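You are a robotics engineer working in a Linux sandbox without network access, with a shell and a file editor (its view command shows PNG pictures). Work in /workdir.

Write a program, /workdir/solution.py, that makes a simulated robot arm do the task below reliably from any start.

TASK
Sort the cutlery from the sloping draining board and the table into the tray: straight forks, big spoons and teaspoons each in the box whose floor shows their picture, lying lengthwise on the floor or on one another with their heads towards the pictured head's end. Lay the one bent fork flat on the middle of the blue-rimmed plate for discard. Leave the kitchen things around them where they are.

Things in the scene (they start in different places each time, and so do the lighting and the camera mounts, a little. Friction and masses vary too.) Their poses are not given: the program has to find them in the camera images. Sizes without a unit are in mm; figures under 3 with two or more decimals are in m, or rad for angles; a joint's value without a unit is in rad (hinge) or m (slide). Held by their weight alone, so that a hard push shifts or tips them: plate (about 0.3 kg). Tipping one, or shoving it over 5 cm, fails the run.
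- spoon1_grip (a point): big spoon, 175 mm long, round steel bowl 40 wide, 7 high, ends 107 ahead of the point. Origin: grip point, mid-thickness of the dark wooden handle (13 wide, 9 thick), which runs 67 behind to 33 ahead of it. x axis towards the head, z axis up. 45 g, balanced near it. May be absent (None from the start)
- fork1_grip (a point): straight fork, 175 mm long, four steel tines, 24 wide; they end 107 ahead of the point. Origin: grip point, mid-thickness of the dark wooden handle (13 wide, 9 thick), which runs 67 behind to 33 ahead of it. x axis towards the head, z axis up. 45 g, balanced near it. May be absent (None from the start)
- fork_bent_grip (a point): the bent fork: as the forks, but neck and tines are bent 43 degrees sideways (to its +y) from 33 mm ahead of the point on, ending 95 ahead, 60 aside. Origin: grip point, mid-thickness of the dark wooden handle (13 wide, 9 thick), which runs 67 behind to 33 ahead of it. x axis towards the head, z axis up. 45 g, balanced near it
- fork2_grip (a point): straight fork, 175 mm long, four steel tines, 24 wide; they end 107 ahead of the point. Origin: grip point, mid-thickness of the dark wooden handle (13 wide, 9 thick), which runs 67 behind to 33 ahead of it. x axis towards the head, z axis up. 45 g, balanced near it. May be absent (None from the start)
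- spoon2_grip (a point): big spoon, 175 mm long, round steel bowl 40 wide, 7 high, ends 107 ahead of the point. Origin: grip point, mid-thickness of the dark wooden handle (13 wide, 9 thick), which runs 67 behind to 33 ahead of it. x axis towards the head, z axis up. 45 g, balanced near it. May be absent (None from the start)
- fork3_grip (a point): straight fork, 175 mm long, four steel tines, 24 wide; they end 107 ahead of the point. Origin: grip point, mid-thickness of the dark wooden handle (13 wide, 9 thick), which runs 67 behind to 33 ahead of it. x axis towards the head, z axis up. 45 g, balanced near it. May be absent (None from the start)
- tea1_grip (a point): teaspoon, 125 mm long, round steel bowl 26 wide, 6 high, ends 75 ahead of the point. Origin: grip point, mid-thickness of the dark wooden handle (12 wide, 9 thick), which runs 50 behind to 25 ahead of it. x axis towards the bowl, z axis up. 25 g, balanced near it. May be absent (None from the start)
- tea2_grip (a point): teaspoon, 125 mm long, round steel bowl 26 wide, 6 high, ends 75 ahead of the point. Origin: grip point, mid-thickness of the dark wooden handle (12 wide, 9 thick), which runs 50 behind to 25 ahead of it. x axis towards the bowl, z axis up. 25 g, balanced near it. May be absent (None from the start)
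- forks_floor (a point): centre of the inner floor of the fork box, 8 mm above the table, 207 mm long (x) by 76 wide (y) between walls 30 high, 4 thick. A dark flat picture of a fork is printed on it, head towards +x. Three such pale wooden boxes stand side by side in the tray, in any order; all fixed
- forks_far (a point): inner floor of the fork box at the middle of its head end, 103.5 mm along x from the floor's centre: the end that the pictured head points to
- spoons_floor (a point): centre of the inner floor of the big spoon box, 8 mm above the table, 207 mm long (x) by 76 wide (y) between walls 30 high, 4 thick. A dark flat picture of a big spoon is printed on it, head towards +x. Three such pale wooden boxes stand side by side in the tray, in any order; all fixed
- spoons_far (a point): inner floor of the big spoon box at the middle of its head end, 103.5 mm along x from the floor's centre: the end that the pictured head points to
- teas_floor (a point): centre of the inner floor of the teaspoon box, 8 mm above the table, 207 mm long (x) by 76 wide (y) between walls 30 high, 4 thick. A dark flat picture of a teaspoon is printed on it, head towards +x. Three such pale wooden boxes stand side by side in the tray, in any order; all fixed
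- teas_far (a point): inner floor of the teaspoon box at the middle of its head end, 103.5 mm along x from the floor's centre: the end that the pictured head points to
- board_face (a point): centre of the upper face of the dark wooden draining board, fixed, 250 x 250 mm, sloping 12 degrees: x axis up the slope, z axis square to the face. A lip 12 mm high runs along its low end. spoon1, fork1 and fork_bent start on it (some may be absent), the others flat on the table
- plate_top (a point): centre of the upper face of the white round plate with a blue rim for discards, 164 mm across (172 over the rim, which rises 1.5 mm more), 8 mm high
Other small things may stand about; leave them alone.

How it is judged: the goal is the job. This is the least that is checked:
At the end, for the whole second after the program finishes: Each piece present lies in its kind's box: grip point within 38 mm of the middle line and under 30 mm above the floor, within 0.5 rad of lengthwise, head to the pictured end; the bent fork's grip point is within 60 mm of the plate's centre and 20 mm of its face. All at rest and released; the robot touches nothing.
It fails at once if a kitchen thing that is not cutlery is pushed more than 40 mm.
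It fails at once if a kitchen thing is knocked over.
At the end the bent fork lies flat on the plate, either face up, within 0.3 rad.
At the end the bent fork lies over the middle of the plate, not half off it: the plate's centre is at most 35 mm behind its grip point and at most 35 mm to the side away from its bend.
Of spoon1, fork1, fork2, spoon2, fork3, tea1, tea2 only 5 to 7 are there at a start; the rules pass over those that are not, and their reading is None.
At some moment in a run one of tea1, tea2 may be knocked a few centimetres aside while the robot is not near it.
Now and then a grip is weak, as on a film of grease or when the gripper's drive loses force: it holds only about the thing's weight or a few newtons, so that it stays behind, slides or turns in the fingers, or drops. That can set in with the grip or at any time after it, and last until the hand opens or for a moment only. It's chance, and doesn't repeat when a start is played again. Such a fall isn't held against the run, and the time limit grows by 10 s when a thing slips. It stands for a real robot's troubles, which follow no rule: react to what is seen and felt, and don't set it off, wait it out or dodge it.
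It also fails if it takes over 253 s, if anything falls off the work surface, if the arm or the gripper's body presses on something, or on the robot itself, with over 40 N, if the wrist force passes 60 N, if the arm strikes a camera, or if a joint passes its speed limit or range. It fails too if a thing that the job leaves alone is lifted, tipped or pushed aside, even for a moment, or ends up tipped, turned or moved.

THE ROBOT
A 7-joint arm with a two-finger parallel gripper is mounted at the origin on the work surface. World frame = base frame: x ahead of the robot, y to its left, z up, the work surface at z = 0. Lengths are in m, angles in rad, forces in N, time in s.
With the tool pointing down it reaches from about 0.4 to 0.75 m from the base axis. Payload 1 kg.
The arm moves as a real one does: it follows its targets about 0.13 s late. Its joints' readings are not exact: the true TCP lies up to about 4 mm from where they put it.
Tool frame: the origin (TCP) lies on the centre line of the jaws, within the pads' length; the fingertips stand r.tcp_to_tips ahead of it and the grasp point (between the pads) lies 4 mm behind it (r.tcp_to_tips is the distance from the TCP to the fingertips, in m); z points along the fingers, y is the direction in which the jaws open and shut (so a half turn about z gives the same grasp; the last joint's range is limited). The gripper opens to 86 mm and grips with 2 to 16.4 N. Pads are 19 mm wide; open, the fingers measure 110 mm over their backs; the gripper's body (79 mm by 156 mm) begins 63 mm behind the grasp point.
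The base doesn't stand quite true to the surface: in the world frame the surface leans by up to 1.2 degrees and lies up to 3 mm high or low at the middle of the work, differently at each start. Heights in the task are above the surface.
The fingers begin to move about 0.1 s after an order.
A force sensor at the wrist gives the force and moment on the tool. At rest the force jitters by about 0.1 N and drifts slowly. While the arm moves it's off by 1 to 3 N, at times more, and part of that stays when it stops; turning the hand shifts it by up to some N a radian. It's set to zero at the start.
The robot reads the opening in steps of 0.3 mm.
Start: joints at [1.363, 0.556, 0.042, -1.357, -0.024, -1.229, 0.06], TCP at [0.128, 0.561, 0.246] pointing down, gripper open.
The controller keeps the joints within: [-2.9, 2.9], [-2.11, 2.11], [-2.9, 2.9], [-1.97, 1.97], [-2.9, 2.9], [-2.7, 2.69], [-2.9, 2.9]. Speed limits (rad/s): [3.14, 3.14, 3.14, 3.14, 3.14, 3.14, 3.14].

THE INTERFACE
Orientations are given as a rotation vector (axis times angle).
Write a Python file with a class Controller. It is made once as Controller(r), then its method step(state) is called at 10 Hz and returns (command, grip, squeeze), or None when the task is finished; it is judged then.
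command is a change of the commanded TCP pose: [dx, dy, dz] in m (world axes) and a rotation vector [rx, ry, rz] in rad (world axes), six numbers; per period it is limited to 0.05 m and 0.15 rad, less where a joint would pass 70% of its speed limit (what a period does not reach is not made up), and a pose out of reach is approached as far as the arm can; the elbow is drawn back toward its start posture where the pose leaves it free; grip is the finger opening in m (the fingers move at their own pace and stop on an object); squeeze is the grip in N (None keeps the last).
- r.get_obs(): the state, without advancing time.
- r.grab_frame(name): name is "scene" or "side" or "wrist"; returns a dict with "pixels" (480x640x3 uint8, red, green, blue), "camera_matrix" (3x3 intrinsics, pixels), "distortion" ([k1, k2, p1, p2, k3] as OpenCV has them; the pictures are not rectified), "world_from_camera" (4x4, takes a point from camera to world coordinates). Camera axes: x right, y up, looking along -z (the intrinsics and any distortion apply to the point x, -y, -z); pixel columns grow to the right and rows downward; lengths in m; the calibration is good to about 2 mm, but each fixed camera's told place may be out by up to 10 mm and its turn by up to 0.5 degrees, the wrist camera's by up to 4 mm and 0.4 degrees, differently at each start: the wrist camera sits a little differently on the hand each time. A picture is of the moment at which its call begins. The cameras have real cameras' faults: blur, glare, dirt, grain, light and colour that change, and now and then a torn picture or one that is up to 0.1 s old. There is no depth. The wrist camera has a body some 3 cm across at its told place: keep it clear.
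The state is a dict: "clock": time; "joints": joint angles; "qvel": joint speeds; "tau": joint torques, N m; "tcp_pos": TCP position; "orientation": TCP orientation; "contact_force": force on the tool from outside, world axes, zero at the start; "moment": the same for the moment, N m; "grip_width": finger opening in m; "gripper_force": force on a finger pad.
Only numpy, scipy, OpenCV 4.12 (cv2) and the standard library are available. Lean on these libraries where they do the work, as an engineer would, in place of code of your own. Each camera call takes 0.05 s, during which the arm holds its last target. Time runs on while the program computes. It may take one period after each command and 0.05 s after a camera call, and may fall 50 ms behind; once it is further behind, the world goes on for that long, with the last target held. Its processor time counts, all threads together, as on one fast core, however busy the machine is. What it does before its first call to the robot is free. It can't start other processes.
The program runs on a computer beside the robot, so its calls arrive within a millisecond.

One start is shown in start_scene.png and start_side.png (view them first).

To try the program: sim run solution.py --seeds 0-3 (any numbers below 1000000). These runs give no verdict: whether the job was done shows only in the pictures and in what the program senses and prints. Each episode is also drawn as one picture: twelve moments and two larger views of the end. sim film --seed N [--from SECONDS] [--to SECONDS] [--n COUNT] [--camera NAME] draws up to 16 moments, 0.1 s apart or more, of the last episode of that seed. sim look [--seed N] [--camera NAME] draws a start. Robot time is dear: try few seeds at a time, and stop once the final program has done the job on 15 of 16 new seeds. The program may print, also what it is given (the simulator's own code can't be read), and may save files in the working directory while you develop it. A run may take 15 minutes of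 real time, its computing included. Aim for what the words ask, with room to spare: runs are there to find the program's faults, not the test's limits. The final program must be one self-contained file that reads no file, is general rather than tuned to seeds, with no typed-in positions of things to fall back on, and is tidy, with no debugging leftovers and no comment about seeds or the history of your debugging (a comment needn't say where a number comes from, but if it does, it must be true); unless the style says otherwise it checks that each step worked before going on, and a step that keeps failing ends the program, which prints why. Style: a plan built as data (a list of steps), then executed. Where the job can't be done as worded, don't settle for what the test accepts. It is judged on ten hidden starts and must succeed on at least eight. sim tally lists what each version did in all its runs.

```bash
cd /workdir; ls -la; sim --help; nproc; python3 -V
```

View /workdir/start_scene.png

View /workdir/start_side.png

```text
total 808
drwxr-xr-x  3 agent agent   4096 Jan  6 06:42 .
drwxr-xr-x 23 root  root    4096 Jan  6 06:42 ..
drwxr-xr-x  2 agent agent   4096 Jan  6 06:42 pics
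-rw-r--r--  1 agent agent 396887 Jan  1  1970 start_scene.png
-rw-r--r--  1 agent agent 417618 Jan  1  1970 start_side.png
usage: sim [-h] {run,look,film,tally} ...

positional arguments:
  {run,look,film,tally}

options:
  -h, --help            show this help message and exit
4
Python 3.13.15
```

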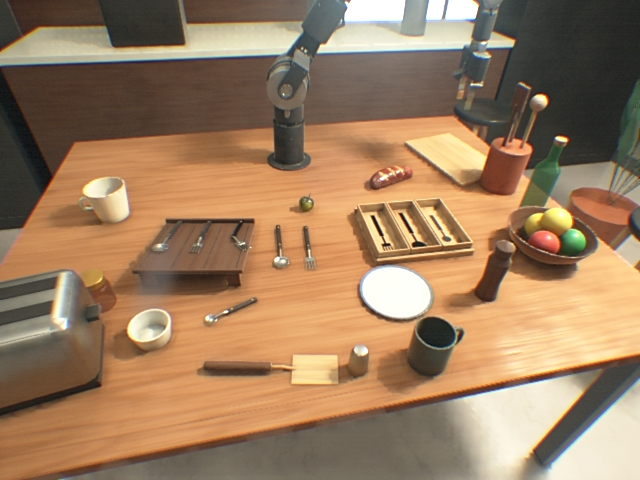

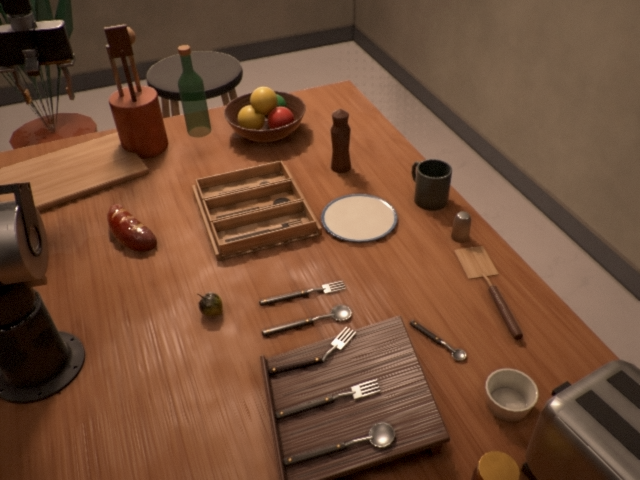

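```bash
cd /workdir; for c in run look film tally; do sim $c -h; done; ls pics; sim tally; for s in 1 2 3 4 5 6; do sim look --seed $s; done; python3 -c "import cv2,scipy,numpy;print(cv2.__version__,scipy.__version__,numpy.__version__)"; pip list 2>/dev/null
```

```text
usage: sim run [-h] [--seeds SEEDS] [--film] program

positional arguments:
  program

options:
  -h, --help     show this help message and exit
  --seeds SEEDS
  --film
usage: sim look [-h] [--seed SEED] [--camera CAMERA]

options:
  -h, --help       show this help message and exit
  --seed SEED
  --camera CAMERA
usage: sim film [-h] [--seed SEED] [--from START] [--to STOP] [--n N]
                [--camera CAMERA]

options:
  -h, --help       show this help message and exit
  --seed SEED
  --from START
  --to STOP
  --n N
  --camera CAMERA
usage: sim tally [-h] [program]

positional arguments:
  program

options:
  -h, --help  show this help message and exit
no runs yet
picture: /workdir/pics/look_1.png
picture: /workdir/pics/look_2.png
picture: /workdir/pics/look_3.png
picture: /workdir/pics/look_4.png
picture: /workdir/pics/look_5.png
picture: /workdir/pics/look_6.png
4.12.0 1.16.1 2.3.5
```

```bash
cd /workdir; python3 -c "
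import cv2,numpy as np
ims=[cv2.imread(f'pics/look_{i}.png') for i in range(1,7)]
print(ims[0].shape)
cv2.imwrite('m.png',np.vstack([np.hstack(ims[i:i+2]) for i in (0,2,4)]))"
```

View /workdir/m.png

```text
(480, 640, 3)
```

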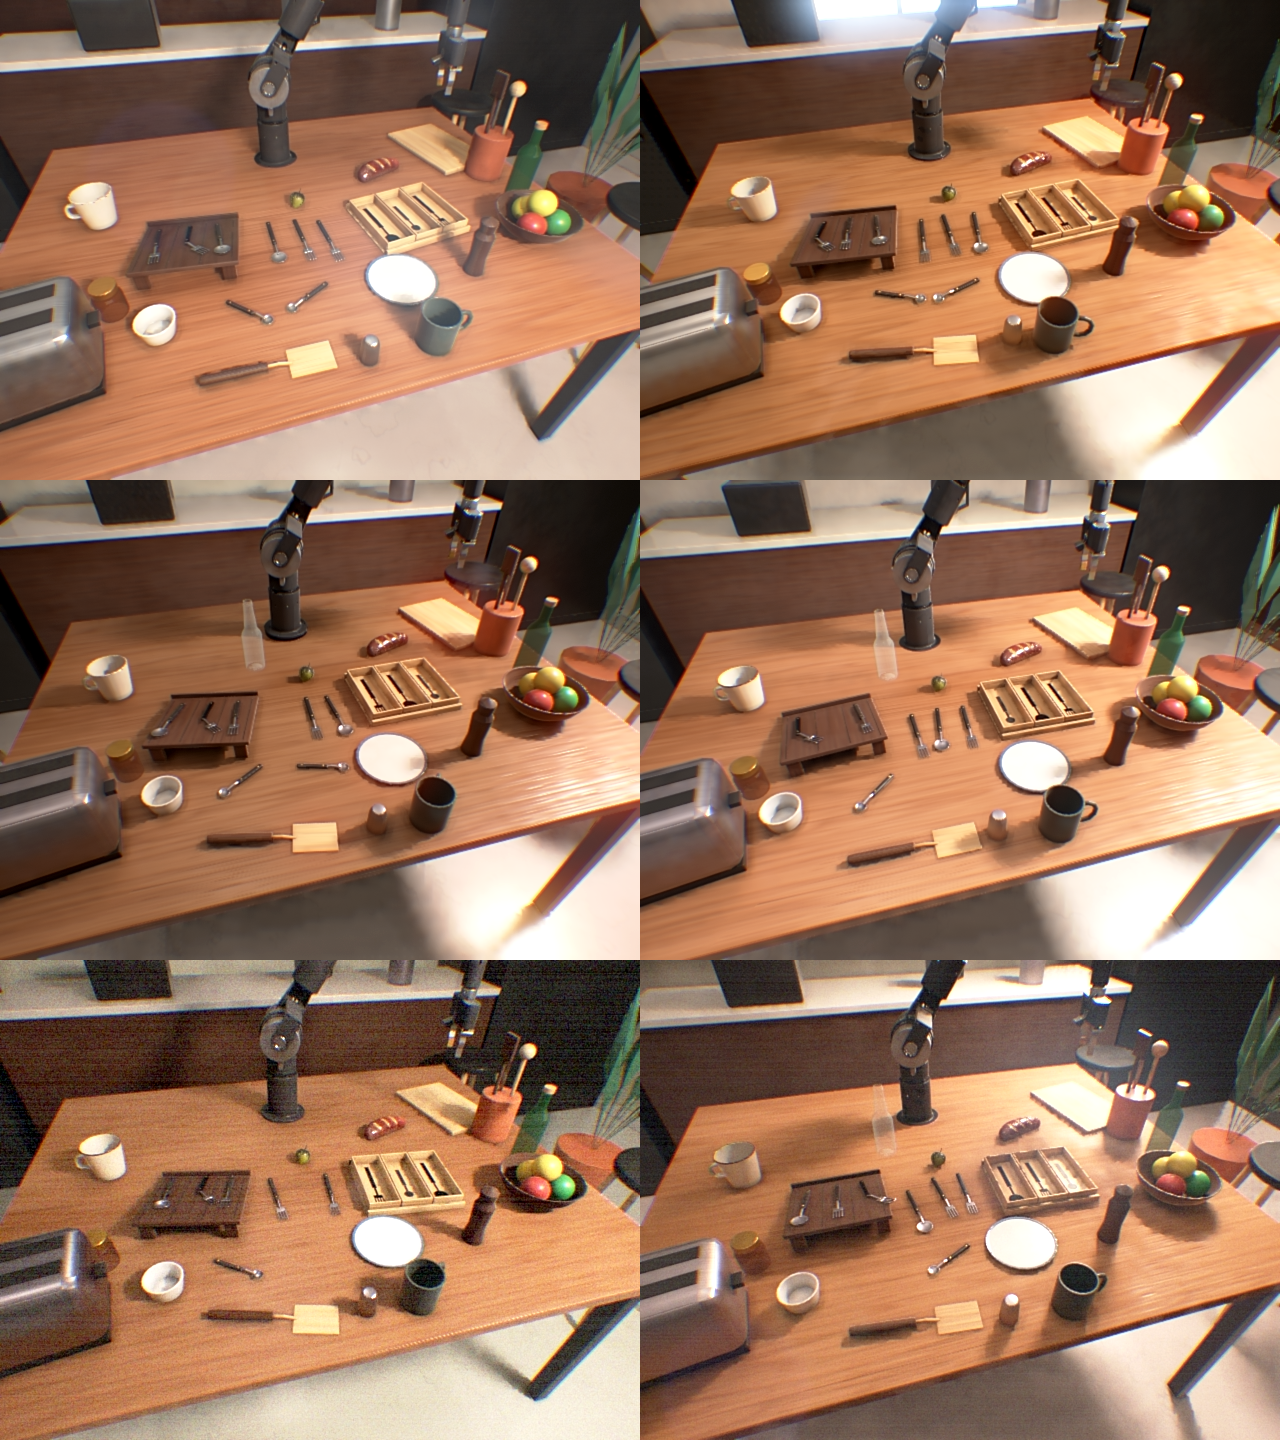

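```bash
cd /workdir; mkdir -p data; cat > probe.py <<'E'
import numpy as np, pickle, cv2
from scipy.spatial.transform import Rotation as R
np.set_printoptions(precision=4,suppress=True)
class Controller:
    def __init__(s,r):
        s.r=r; print([a for a in dir(r) if not a.startswith('_')], r.tcp_to_tips)
        o=r.get_obs(); print(o)
        fr={}
        for n in ('scene','side','wrist'):
            f=r.grab_frame(n); fr[n]=f
            print(n,{k:v for k,v in f.items() if k!='pixels'})
            cv2.imwrite(f'data/p_{n}.png',f['pixels'][...,::-1])
        T=np.eye(4);T[:3,:3]=R.from_rotvec(o['orientation']).as_matrix();T[:3,3]=o['tcp_pos']
        print(T); print(np.linalg.inv(T)@fr['wrist']['world_from_camera'])
        pickle.dump(fr,open('data/p.pkl','wb'))
    def step(s,st): return None
E
sim run probe.py --seeds 1
```

View /workdir/data/p_wrist.png

```text
seed 1: ran (1.45 s)
  peaks (forces smoothed over 0.04 s; joint_speed as a share of its limit): {'wrist_N': 0.12, 'joint_speed': 0.0}
  printed:
    ['Unreachable', 'get_obs', 'grab_frame', 'tcp_to_tips'] 0.008
    {'clock': 0.0, 'joints': array([ 1.363 ,  0.5559,  0.0437, -1.3572, -0.0215, -1.2294,  0.0603]), 'qvel': array([-0.0075, -0.0006, -0.0041,  0.0026, -0.0026, -0.0016,  0.    ]), 'tau': array([ -0.533 , -39.7494,  -1.7895,  12.6524,  -0.6378,   0.0142,
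             0.017 ]), 'tcp_pos': array([0.1266, 0.5608, 0.2462]), 'orientation': array([-2.4542, -1.9583,  0.0033]), 'contact_force': array([0., 0., 0.]), 'moment': array([ 0.0066, -0.015 ,  0.0045]), 'gripper_force': 0.0, 'grip_width': 0.085408}
    scene {'camera_matrix': array([[390.11,   0.  , 318.37],
           [  0.  , 389.63, 241.48],
           [  0.  ,   0.  ,   1.  ]]), 'distortion': array([-0.0535,  0.0622,  0.    ,  0.0009, -0.0204]), 'world_from_camera': array([[ 0.2782, -0.6058,  0.7454,  1.2864],
           [ 0.9605,  0.1722, -0.2185, -0.2112],
           [ 0.004 ,  0.7767,  0.6298,  0.6552],
           [ 0.    ,  0.    ,  0.    ,  1.    ]])}
    side {'camera_matrix': array([[605.0667,   0.    , 336.3   ],
           [  0.    , 605.0667, 253.7667],
           [  0.    ,   0.    ,   1.    ]]), 'distortion': array([-0.0024,  0.    ,  0.    ,  0.    ,  0.    ]), 'world_from_camera': array([[ 0.9124,  0.3038, -0.2744,  0.2516],
           [-0.4077,  0.6144, -0.6754, -0.8075],
           [-0.0366,  0.7281,  0.6845,  0.8596],
           [ 0.    ,  0.    ,  0.    ,  1.    ]])}
    wrist {'camera_matrix': array([[601.4,   0. , 327.4],
           [  0. , 601.4, 242.9],
           [  0. ,   0. ,   1. ]]), 'distortion': array([0.0317, 0.    , 0.    , 0.    , 0.    ]), 'world_from_camera': array([[ 0.9751,  0.2108,  0.0697,  0.1243],
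           [-0.222 ,  0.9287,  0.2972,  0.6451],
           [-0.0021, -0.3052,  0.9523,  0.3828],
           [ 0.    ,  0.    ,  0.    ,  1.    ]])}
    [[ 0.222   0.9751 -0.0028  0.1266]
     [ 0.9751 -0.222   0.0001  0.5608]
     [-0.0005 -0.0027 -1.      0.2462]
     [ 0.      0.      0.      1.    ]]
    [[-0.      0.9524  0.3048  0.0816]
     [ 1.      0.0002 -0.0006 -0.0213]
     [-0.0006  0.3048 -0.9524 -0.1366]
     [ 0.      0.      0.      1.    ]]
1 run
```

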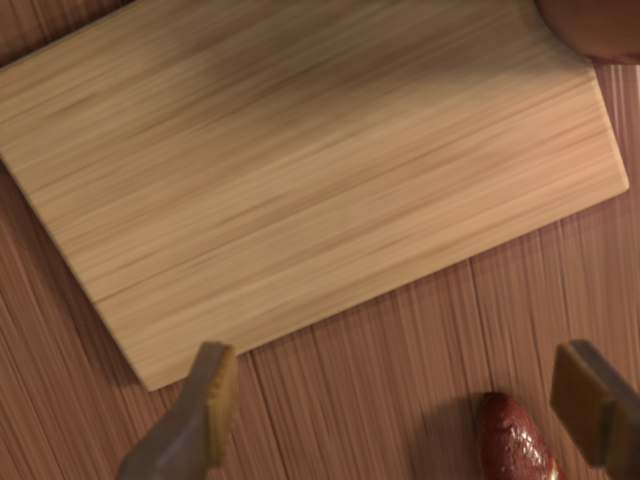

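```bash
cd /workdir; cat > util.py <<'E'
import numpy as np, cv2, pickle
def project(f,P):
    T=f['world_from_camera'];K=f['camera_matrix'];d=f['distortion']
    c=(P-T[:3,3])@T[:3,:3]
    x=c[...,0]/-c[...,2];y=c[...,1]/c[...,2]
    r2=x*x+y*y;k=1+r2*(d[0]+r2*(d[1]+r2*d[4]))
    u=x*k+2*d[2]*x*y+d[3]*(r2+2*x*x);v=y*k+d[2]*(r2+2*y*y)+2*d[3]*x*y
    return np.stack([K[0,0]*u+K[0,2],K[1,1]*v+K[1,2]],-1)
def top(f,x0,x1,y0,y1,res,z=0):
    X,Y=np.meshgrid(np.arange(x0,x1,res),np.arange(y1,y0,-res))
    uv=project(f,np.stack([X,Y,0*X+z],-1)).astype(np.float32)
    return cv2.remap(f['pixels'],uv,None,cv2.INTER_CUBIC)
E
python3 -c "
from util import *
fr=pickle.load(open('data/p.pkl','rb'))
ims=[top(fr[n],0.1,0.95,-0.55,0.55,0.001)[...,::-1].copy() for n in ('scene','side')]
for im in ims:
  for x in np.arange(.2,.95,.1): cv2.putText(im,'%.1f'%x,(int((x-.1)*1000),20),0,.5,(255,255,255)); cv2.line(im,(int((x-.1)*1000),0),(int((x-.1)*1000),1100),(200,200,200))
  for y in np.arange(-.5,.55,.1): cv2.putText(im,'%.1f'%y,(0,int((.55-y)*1000)),0,.5,(255,255,255));cv2.line(im,(0,int((.55-y)*1000)),(850,int((.55-y)*1000)),(200,200,200))
cv2.imwrite('m.png',np.hstack(ims))"
```

View /workdir/m.png

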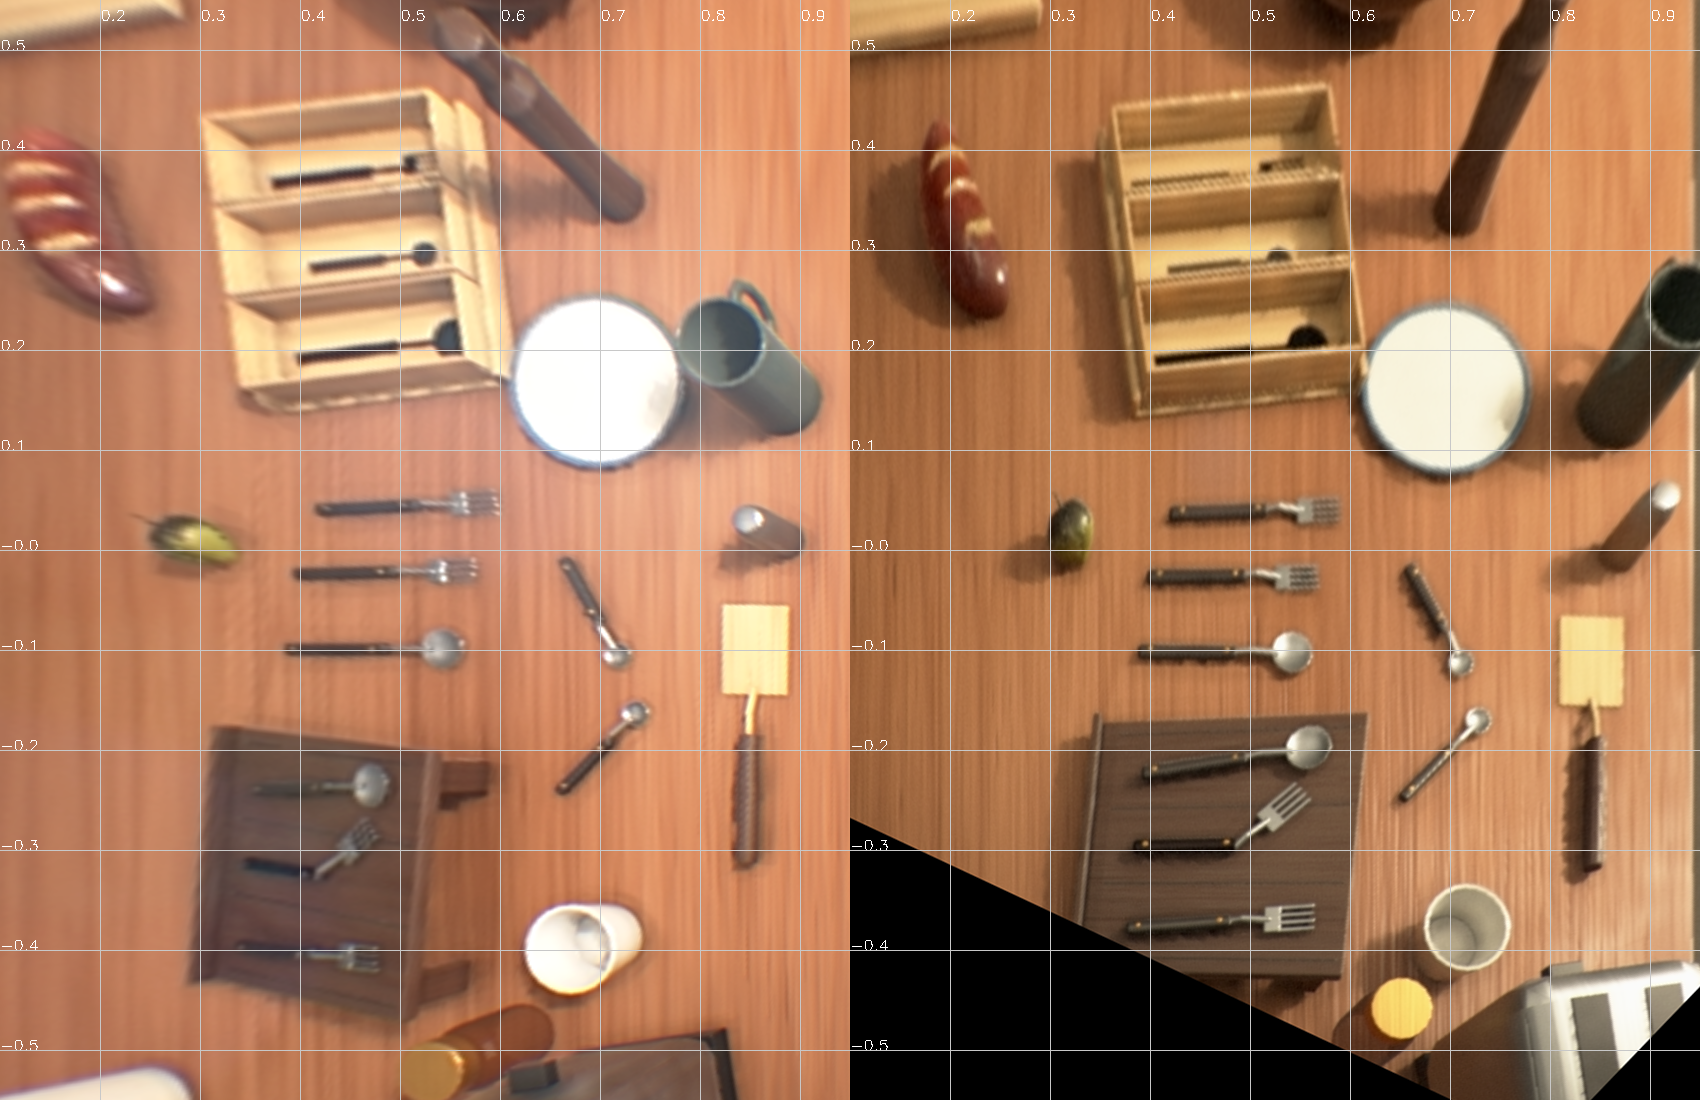

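```bash
cd /workdir; cat > collect.py <<'E'
import numpy as np, pickle, cv2, time, os
from scipy.spatial.transform import Rotation as R
np.set_printoptions(precision=4,suppress=True)
def down(yaw): return R.from_euler('z',yaw)*R.from_euler('x',np.pi)
class Controller:
    def __init__(s,r):
        s.r=r; o=r.get_obs(); s.p=o['tcp_pos'].copy(); s.R=R.from_rotvec(o['orientation']); s.g=s.run(); s.log=[]; s.fr=[]; s.grip=0.086
    def move(s,p,Rr,v=0.3):
        p0=s.p.copy();R0=s.R; d=np.array(p)-p0; w=(Rr*R0.inv()).as_rotvec()
        n=int(np.ceil(max(np.linalg.norm(d)/v,np.linalg.norm(w)/0.9,0.2)*15))
        a=0
        for i in range(1,n+1):
            t=i/n;b=t*t*(3-2*t)
            yield np.r_[d,w]*(b-a); a=b
        s.p=np.array(p);s.R=Rr
        for i in range(5): yield np.zeros(6)
        print(p,s.st['tcp_pos']-p,(R.from_rotvec(s.st['orientation'])*Rr.inv()).as_rotvec(),s.st['joints'],s.st['contact_force'])
    def snap(s,n='wrist'):
        f=s.r.grab_frame(n); f['name']=n; f['st']=s.r.get_obs(); s.fr.append(f)
    def run(s):
        s.snap('scene');s.snap('side')
        yield from s.move([0.3,0.45,0.28],down(0.8))
        for p in [(0.5,0.29,0.25),(0.66,0.14,0.22),(0.52,-0.02,0.25),(0.68,-0.14,0.2),(0.5,-0.3,0.28),(0.47,-0.26,0.17),(0.47,-0.36,0.17),(0.47,-0.03,0.12)]:
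            yield from s.move(p,down(0)); s.snap()
        if not os.path.exists('data/c0.pkl'):
            s.grip=0.04
            yield from s.move((0.5,0.095,0.04),down(0)); s.snap()
            f0=s.st['contact_force']
            for i in range(40):
                yield np.array([0,0,-0.0012,0,0,0]); s.p[2]-=0.0012
                print(s.p[2].round(4),s.st['tcp_pos'],s.st['contact_force']-f0)
                if (s.st['contact_force']-f0)[2]>5: break
            for i in range(5):
                yield np.zeros(6); print(s.st['tcp_pos'],s.st['contact_force']-f0)
            s.snap()
            yield from s.move((0.5,0.095,0.1),down(0))
        k=0
        while os.path.exists(f'data/c{k}.pkl'):k+=1
        pickle.dump((s.fr,s.log),open(f'data/c{k}.pkl','wb'))
    def step(s,st):
        s.st=st; s.log.append(st)
        c=next(s.g,None)
        return None if c is None else (c,s.grip,None)
E
sim run collect.py --seeds 1
```

```text
seed 1: ran (22.3 s)
  peaks (forces smoothed over 0.04 s; joint_speed as a share of its limit): {'wrist_N': 15.01, 'joint_speed': 0.26}
  printed:
    [0.3, 0.45, 0.28] [0.0015 0.0002 0.0008] [ 0.0001 -0.0022 -0.002 ] [ 1.0844  0.4914 -0.0925 -1.3782  0.0437 -1.2727  0.1919] [-0.5119 -0.1514 -0.0746]
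    (0.5, 0.29, 0.25) [ 0.0022  0.0008 -0.0014] [-0.0041  0.0016 -0.0005] [ 0.6528  0.6158 -0.1509 -1.2758  0.0885 -1.26    0.5024] [-1.059   0.3863 -0.6116]
    (0.66, 0.14, 0.22) [0.0019 0.0004 0.0004] [-0.0026 -0.0013  0.0012] [ 0.2339  0.8129  0.0283 -0.9605 -0.0239 -1.3678  0.2569] [-1.2744  0.2031  0.0803]
    (0.52, -0.02, 0.25) [ 0.0013 -0.0012  0.0003] [-0.0029 -0.0004 -0.0029] [ 0.0542  0.468  -0.0704 -1.5055  0.0314 -1.1688 -0.0181] [-1.0369  0.3744  0.0356]
    (0.68, -0.14, 0.2) [ 0.0016 -0.0001 -0.    ] [-0.0028 -0.0002  0.0012] [-0.2096  0.8597  0.1048 -0.918  -0.0838 -1.3666 -0.1253] [-1.4592  0.2331  0.0024]
    (0.5, -0.3, 0.28) [ 0.0013 -0.0005  0.0002] [-0.0026 -0.0005 -0.0018] [-0.5145  0.556   0.0292 -1.2578 -0.018  -1.3263 -0.4835] [-1.0215  0.2462  0.1494]
    (0.47, -0.26, 0.17) [ 0.0018 -0.0006  0.001 ] [-0.0033 -0.0016 -0.0006] [-0.4494  0.5692 -0.014  -1.5801  0.0064 -0.9894 -0.4641] [-1.0916  0.2848 -0.0471]
    (0.47, -0.36, 0.17) [ 0.0016  0.0006 -0.0004] [-0.0018  0.0005 -0.0004] [-0.6223  0.6668  0.0216 -1.3973 -0.0172 -1.0771 -0.5969] [-1.2555  0.3693  0.2773]
    (0.47, -0.03, 0.12) [ 0.0018 -0.0006  0.001 ] [-0.0028 -0.002  -0.0025] [ 0.0253  0.5361 -0.0522 -1.8326  0.0342 -0.7718 -0.0416] [-1.4974  0.3736  0.0632]
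    (0.5, 0.095, 0.04) [ 0.0014 -0.0012  0.0005] [-0.0031 -0.0004 -0.0027] [ 0.2627  0.7296 -0.0425 -1.7647  0.0418 -0.6484  0.2004] [-1.2018 -0.0745 -0.0585]
    0.0388 [0.5016 0.0943 0.0405] [-0.5526  0.4481  0.079 ]
    0.0376 [0.5017 0.0946 0.0394] [-0.1006  0.3241  0.2272]
    0.0364 [0.5019 0.0947 0.0382] [-0.3911  0.3752  0.582 ]
    0.0352 [0.5019 0.0949 0.037 ] [-0.2771  0.306   0.0328]
    0.034 [0.5021 0.095  0.0359] [-0.4252  0.0103  0.3606]
    0.0328 [0.5023 0.0951 0.0347] [-0.0852  0.1867  0.2869]
    0.0316 [0.5025 0.0952 0.0336] [0.1515 0.5421 0.0875]
    0.0304 [0.5027 0.0953 0.0325] [-0.0337  0.3992 -0.0014]
    0.0292 [0.5029 0.0954 0.0313] [-0.0001  0.2362 -0.4489]
    0.028 [0.5031 0.0955 0.0302] [-0.0958  0.5233  0.4401]
    0.0268 [0.5031 0.0956 0.029 ] [ 0.1881  0.4325 -0.059 ]
    0.0256 [0.5021 0.0954 0.0274] [-0.3165  0.0746 -0.0702]
    0.0244 [0.5019 0.0954 0.0261] [0.1446 0.302  0.3617]
    0.0232 [0.5017 0.0954 0.0249] [0.299  0.565  0.3807]
    0.022 [0.5016 0.0954 0.0236] [-0.1332  0.4918  0.1325]
    0.0208 [0.5016 0.0954 0.0224] [-0.0243  0.4498  0.2338]
    0.0196 [0.5015 0.0954 0.0212] [0.0521 0.197  0.0276]
    0.0184 [0.5015 0.0954 0.02  ] [ 0.2599 -0.0719  0.519 ]
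    0.0172 [0.5015 0.0955 0.0188] [0.2162 0.1136 0.3644]
    0.016 [0.5015 0.0955 0.0175] [-0.5523  0.3942  0.3038]
    0.0148 [0.5015 0.0955 0.0163] [-0.261   0.3015  0.2865]
    0.0136 [0.5015 0.0955 0.0151] [-0.0134  0.3232  0.0418]
    0.0124 [0.5015 0.0956 0.0139] [ 0.1061 -0.0358  0.3558]
    0.0112 [0.5015 0.0953 0.0128] [0.4557 0.4168 0.3397]
    0.01 [0.5016 0.0947 0.0117] [ 0.3497  0.0038 -0.1158]
    0.0088 [0.5015 0.0949 0.0105] [ 0.0828  0.4046 -0.0831]
    0.0076 [0.5015 0.0947 0.0093] [-0.0609 -0.2746 -0.2265]
    0.0064 [0.5015 0.0949 0.008 ] [ 0.2191 -0.1156  0.6415]
    0.0052 [0.5016 0.0949 0.0071] [-0.6104  0.7713  3.3382]
    0.004 [0.5016 0.0949 0.007 ] [-1.7622  0.5829  9.6597]
    [0.5016 0.0948 0.0069] [-2.7643  1.8555 13.761 ]
    [0.5016 0.0948 0.0069] [-2.8159  1.5962 14.4608]
    [0.5016 0.0948 0.0069] [-3.0756  1.5297 14.6587]
    [0.5016 0.0948 0.0069] [-3.0457  1.5476 14.7317]
    [0.5016 0.0949 0.0069] [-3.0709  1.6474 14.721 ]
    (0.5, 0.095, 0.1) [ 0.0006 -0.0007 -0.0009] [-0.0034  0.002  -0.0015] [ 0.274   0.6333 -0.0576 -1.7282  0.0442 -0.7842  0.1977] [-1.247   0.2338  0.0536]
seed 1 drawn, picture: /workdir/pics/film_2_1.png
1 run
```

```bash
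cd /workdir; cat > mont.py <<'E'
import sys,pickle,cv2,numpy as np
def mont(ims,c=3):
    ims=list(ims)
    while len(ims)%c: ims.append(0*ims[0])
    return np.vstack([np.hstack(ims[i:i+c]) for i in range(0,len(ims),c)])
if __name__=='__main__':
    fr=pickle.load(open(sys.argv[1],'rb'))[0]
    idx=eval(sys.argv[2])
    cv2.imwrite('m.png',mont([fr[i]['pixels'][...,::-1] for i in idx]))
E
python3 mont.py data/c0.pkl "[2,3,4,5,6,7,8,9,11]"; sim run collect.py --seeds 4-6 | grep seed
```

View /workdir/m.png

```text
seed 4: ran (16.4 s)
seed 5: ran (16.4 s)
seed 6: ran (16.4 s)
seed 4 drawn, picture: /workdir/pics/film_5_4.png
seed 5 drawn, picture: /workdir/pics/film_5_5.png
seed 6 drawn, picture: /workdir/pics/film_5_6.png
```

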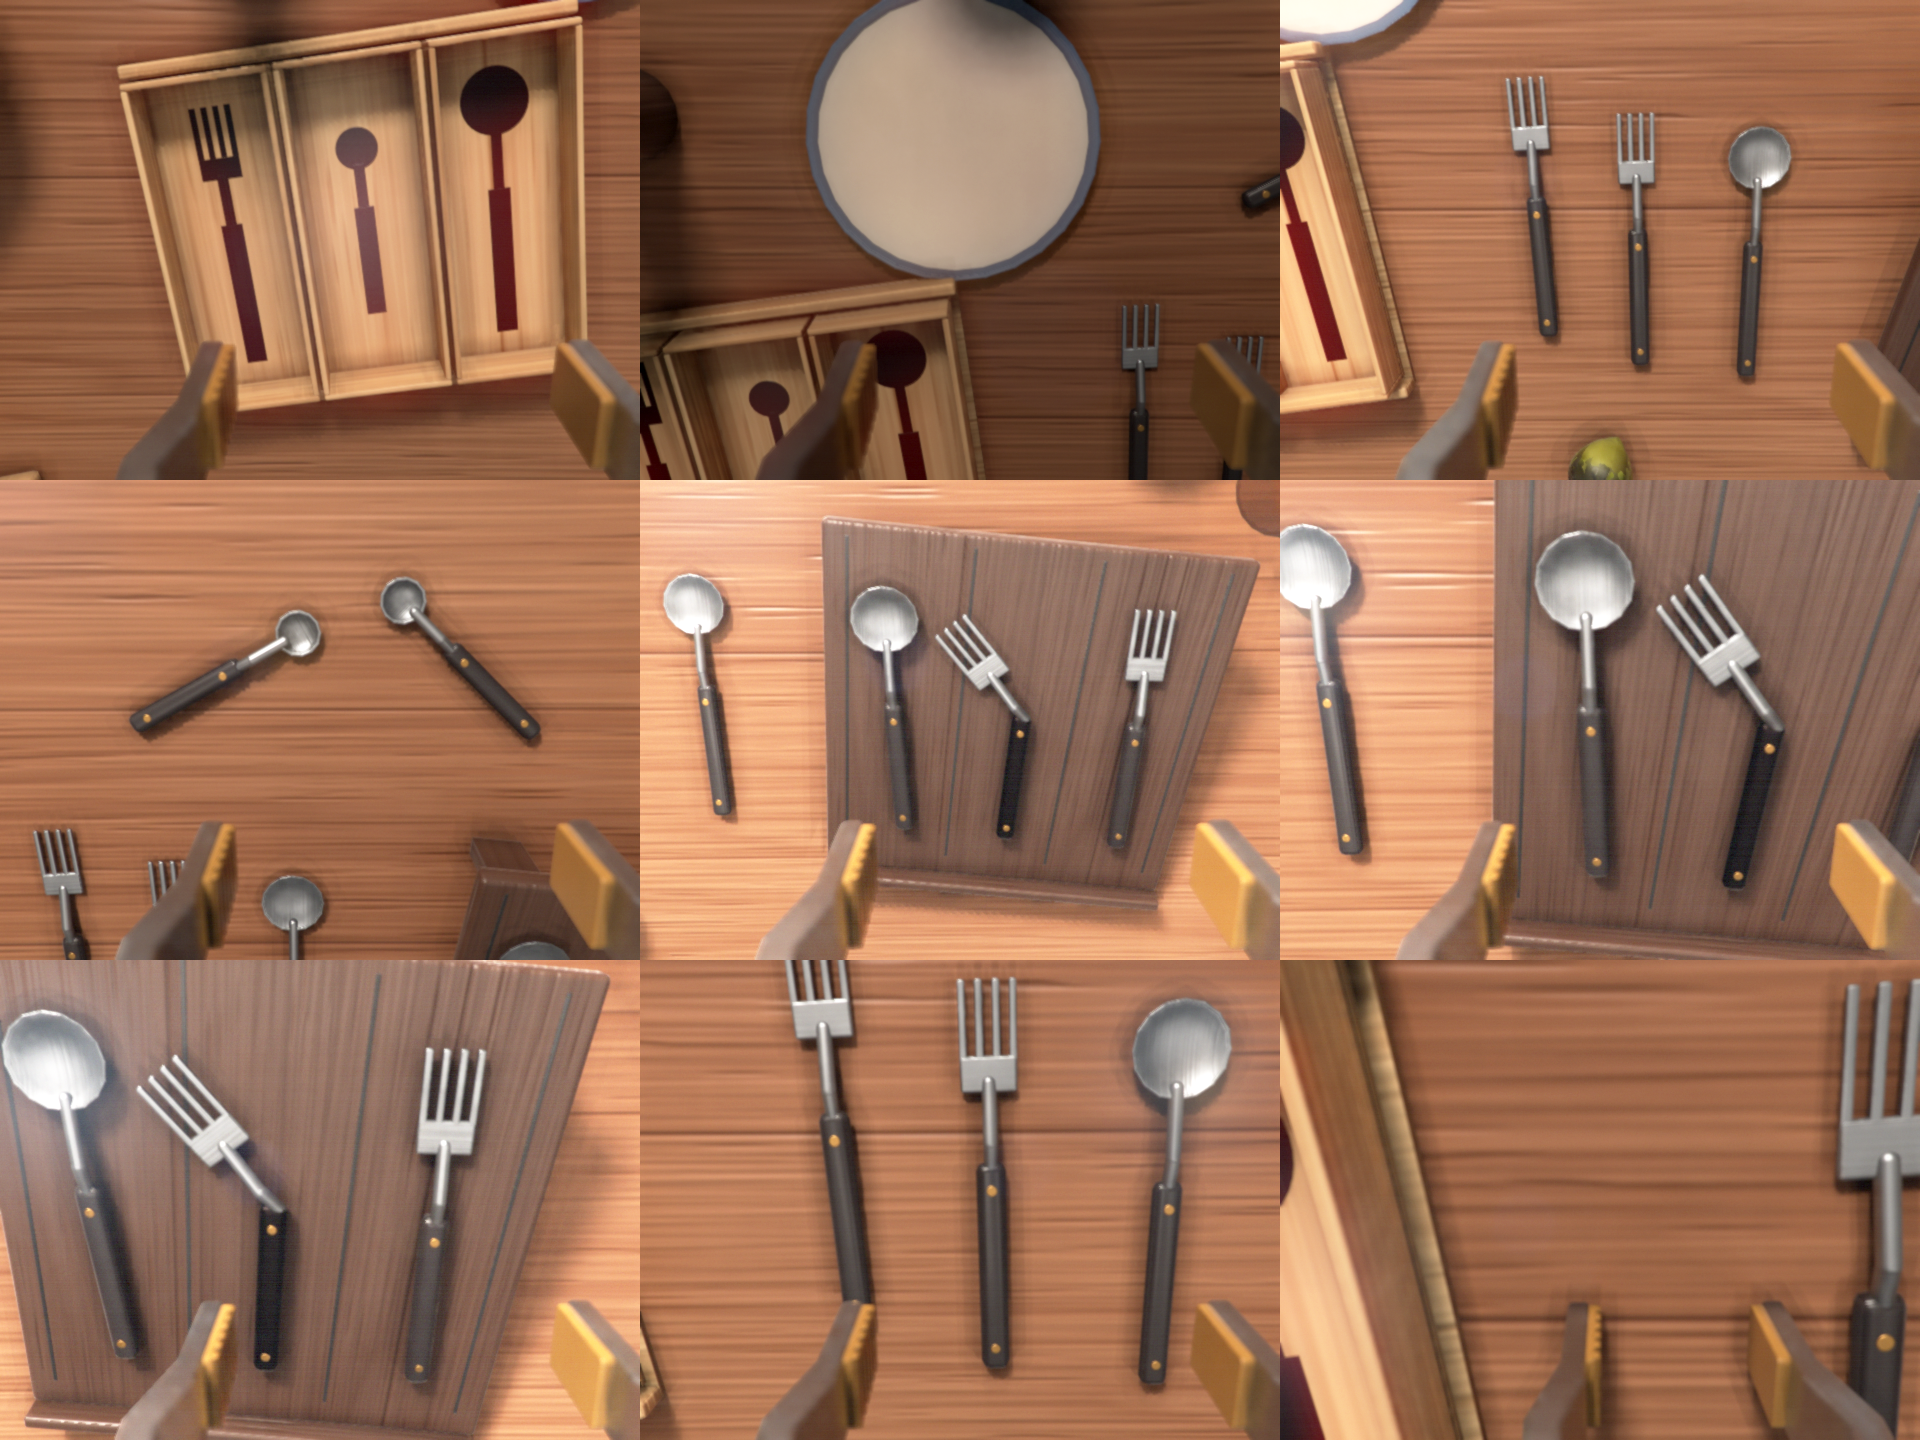

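```bash
cd /workdir; python3 -c "
from mont import *
ims=[]
for i in (2,3,4,6):
  for k in (1,2,3):
    ims.append(pickle.load(open(f'data/c{k}.pkl','rb'))[0][i]['pixels'][...,::-1])
cv2.imwrite('m.png',mont(ims))"
```

View /workdir/m.png

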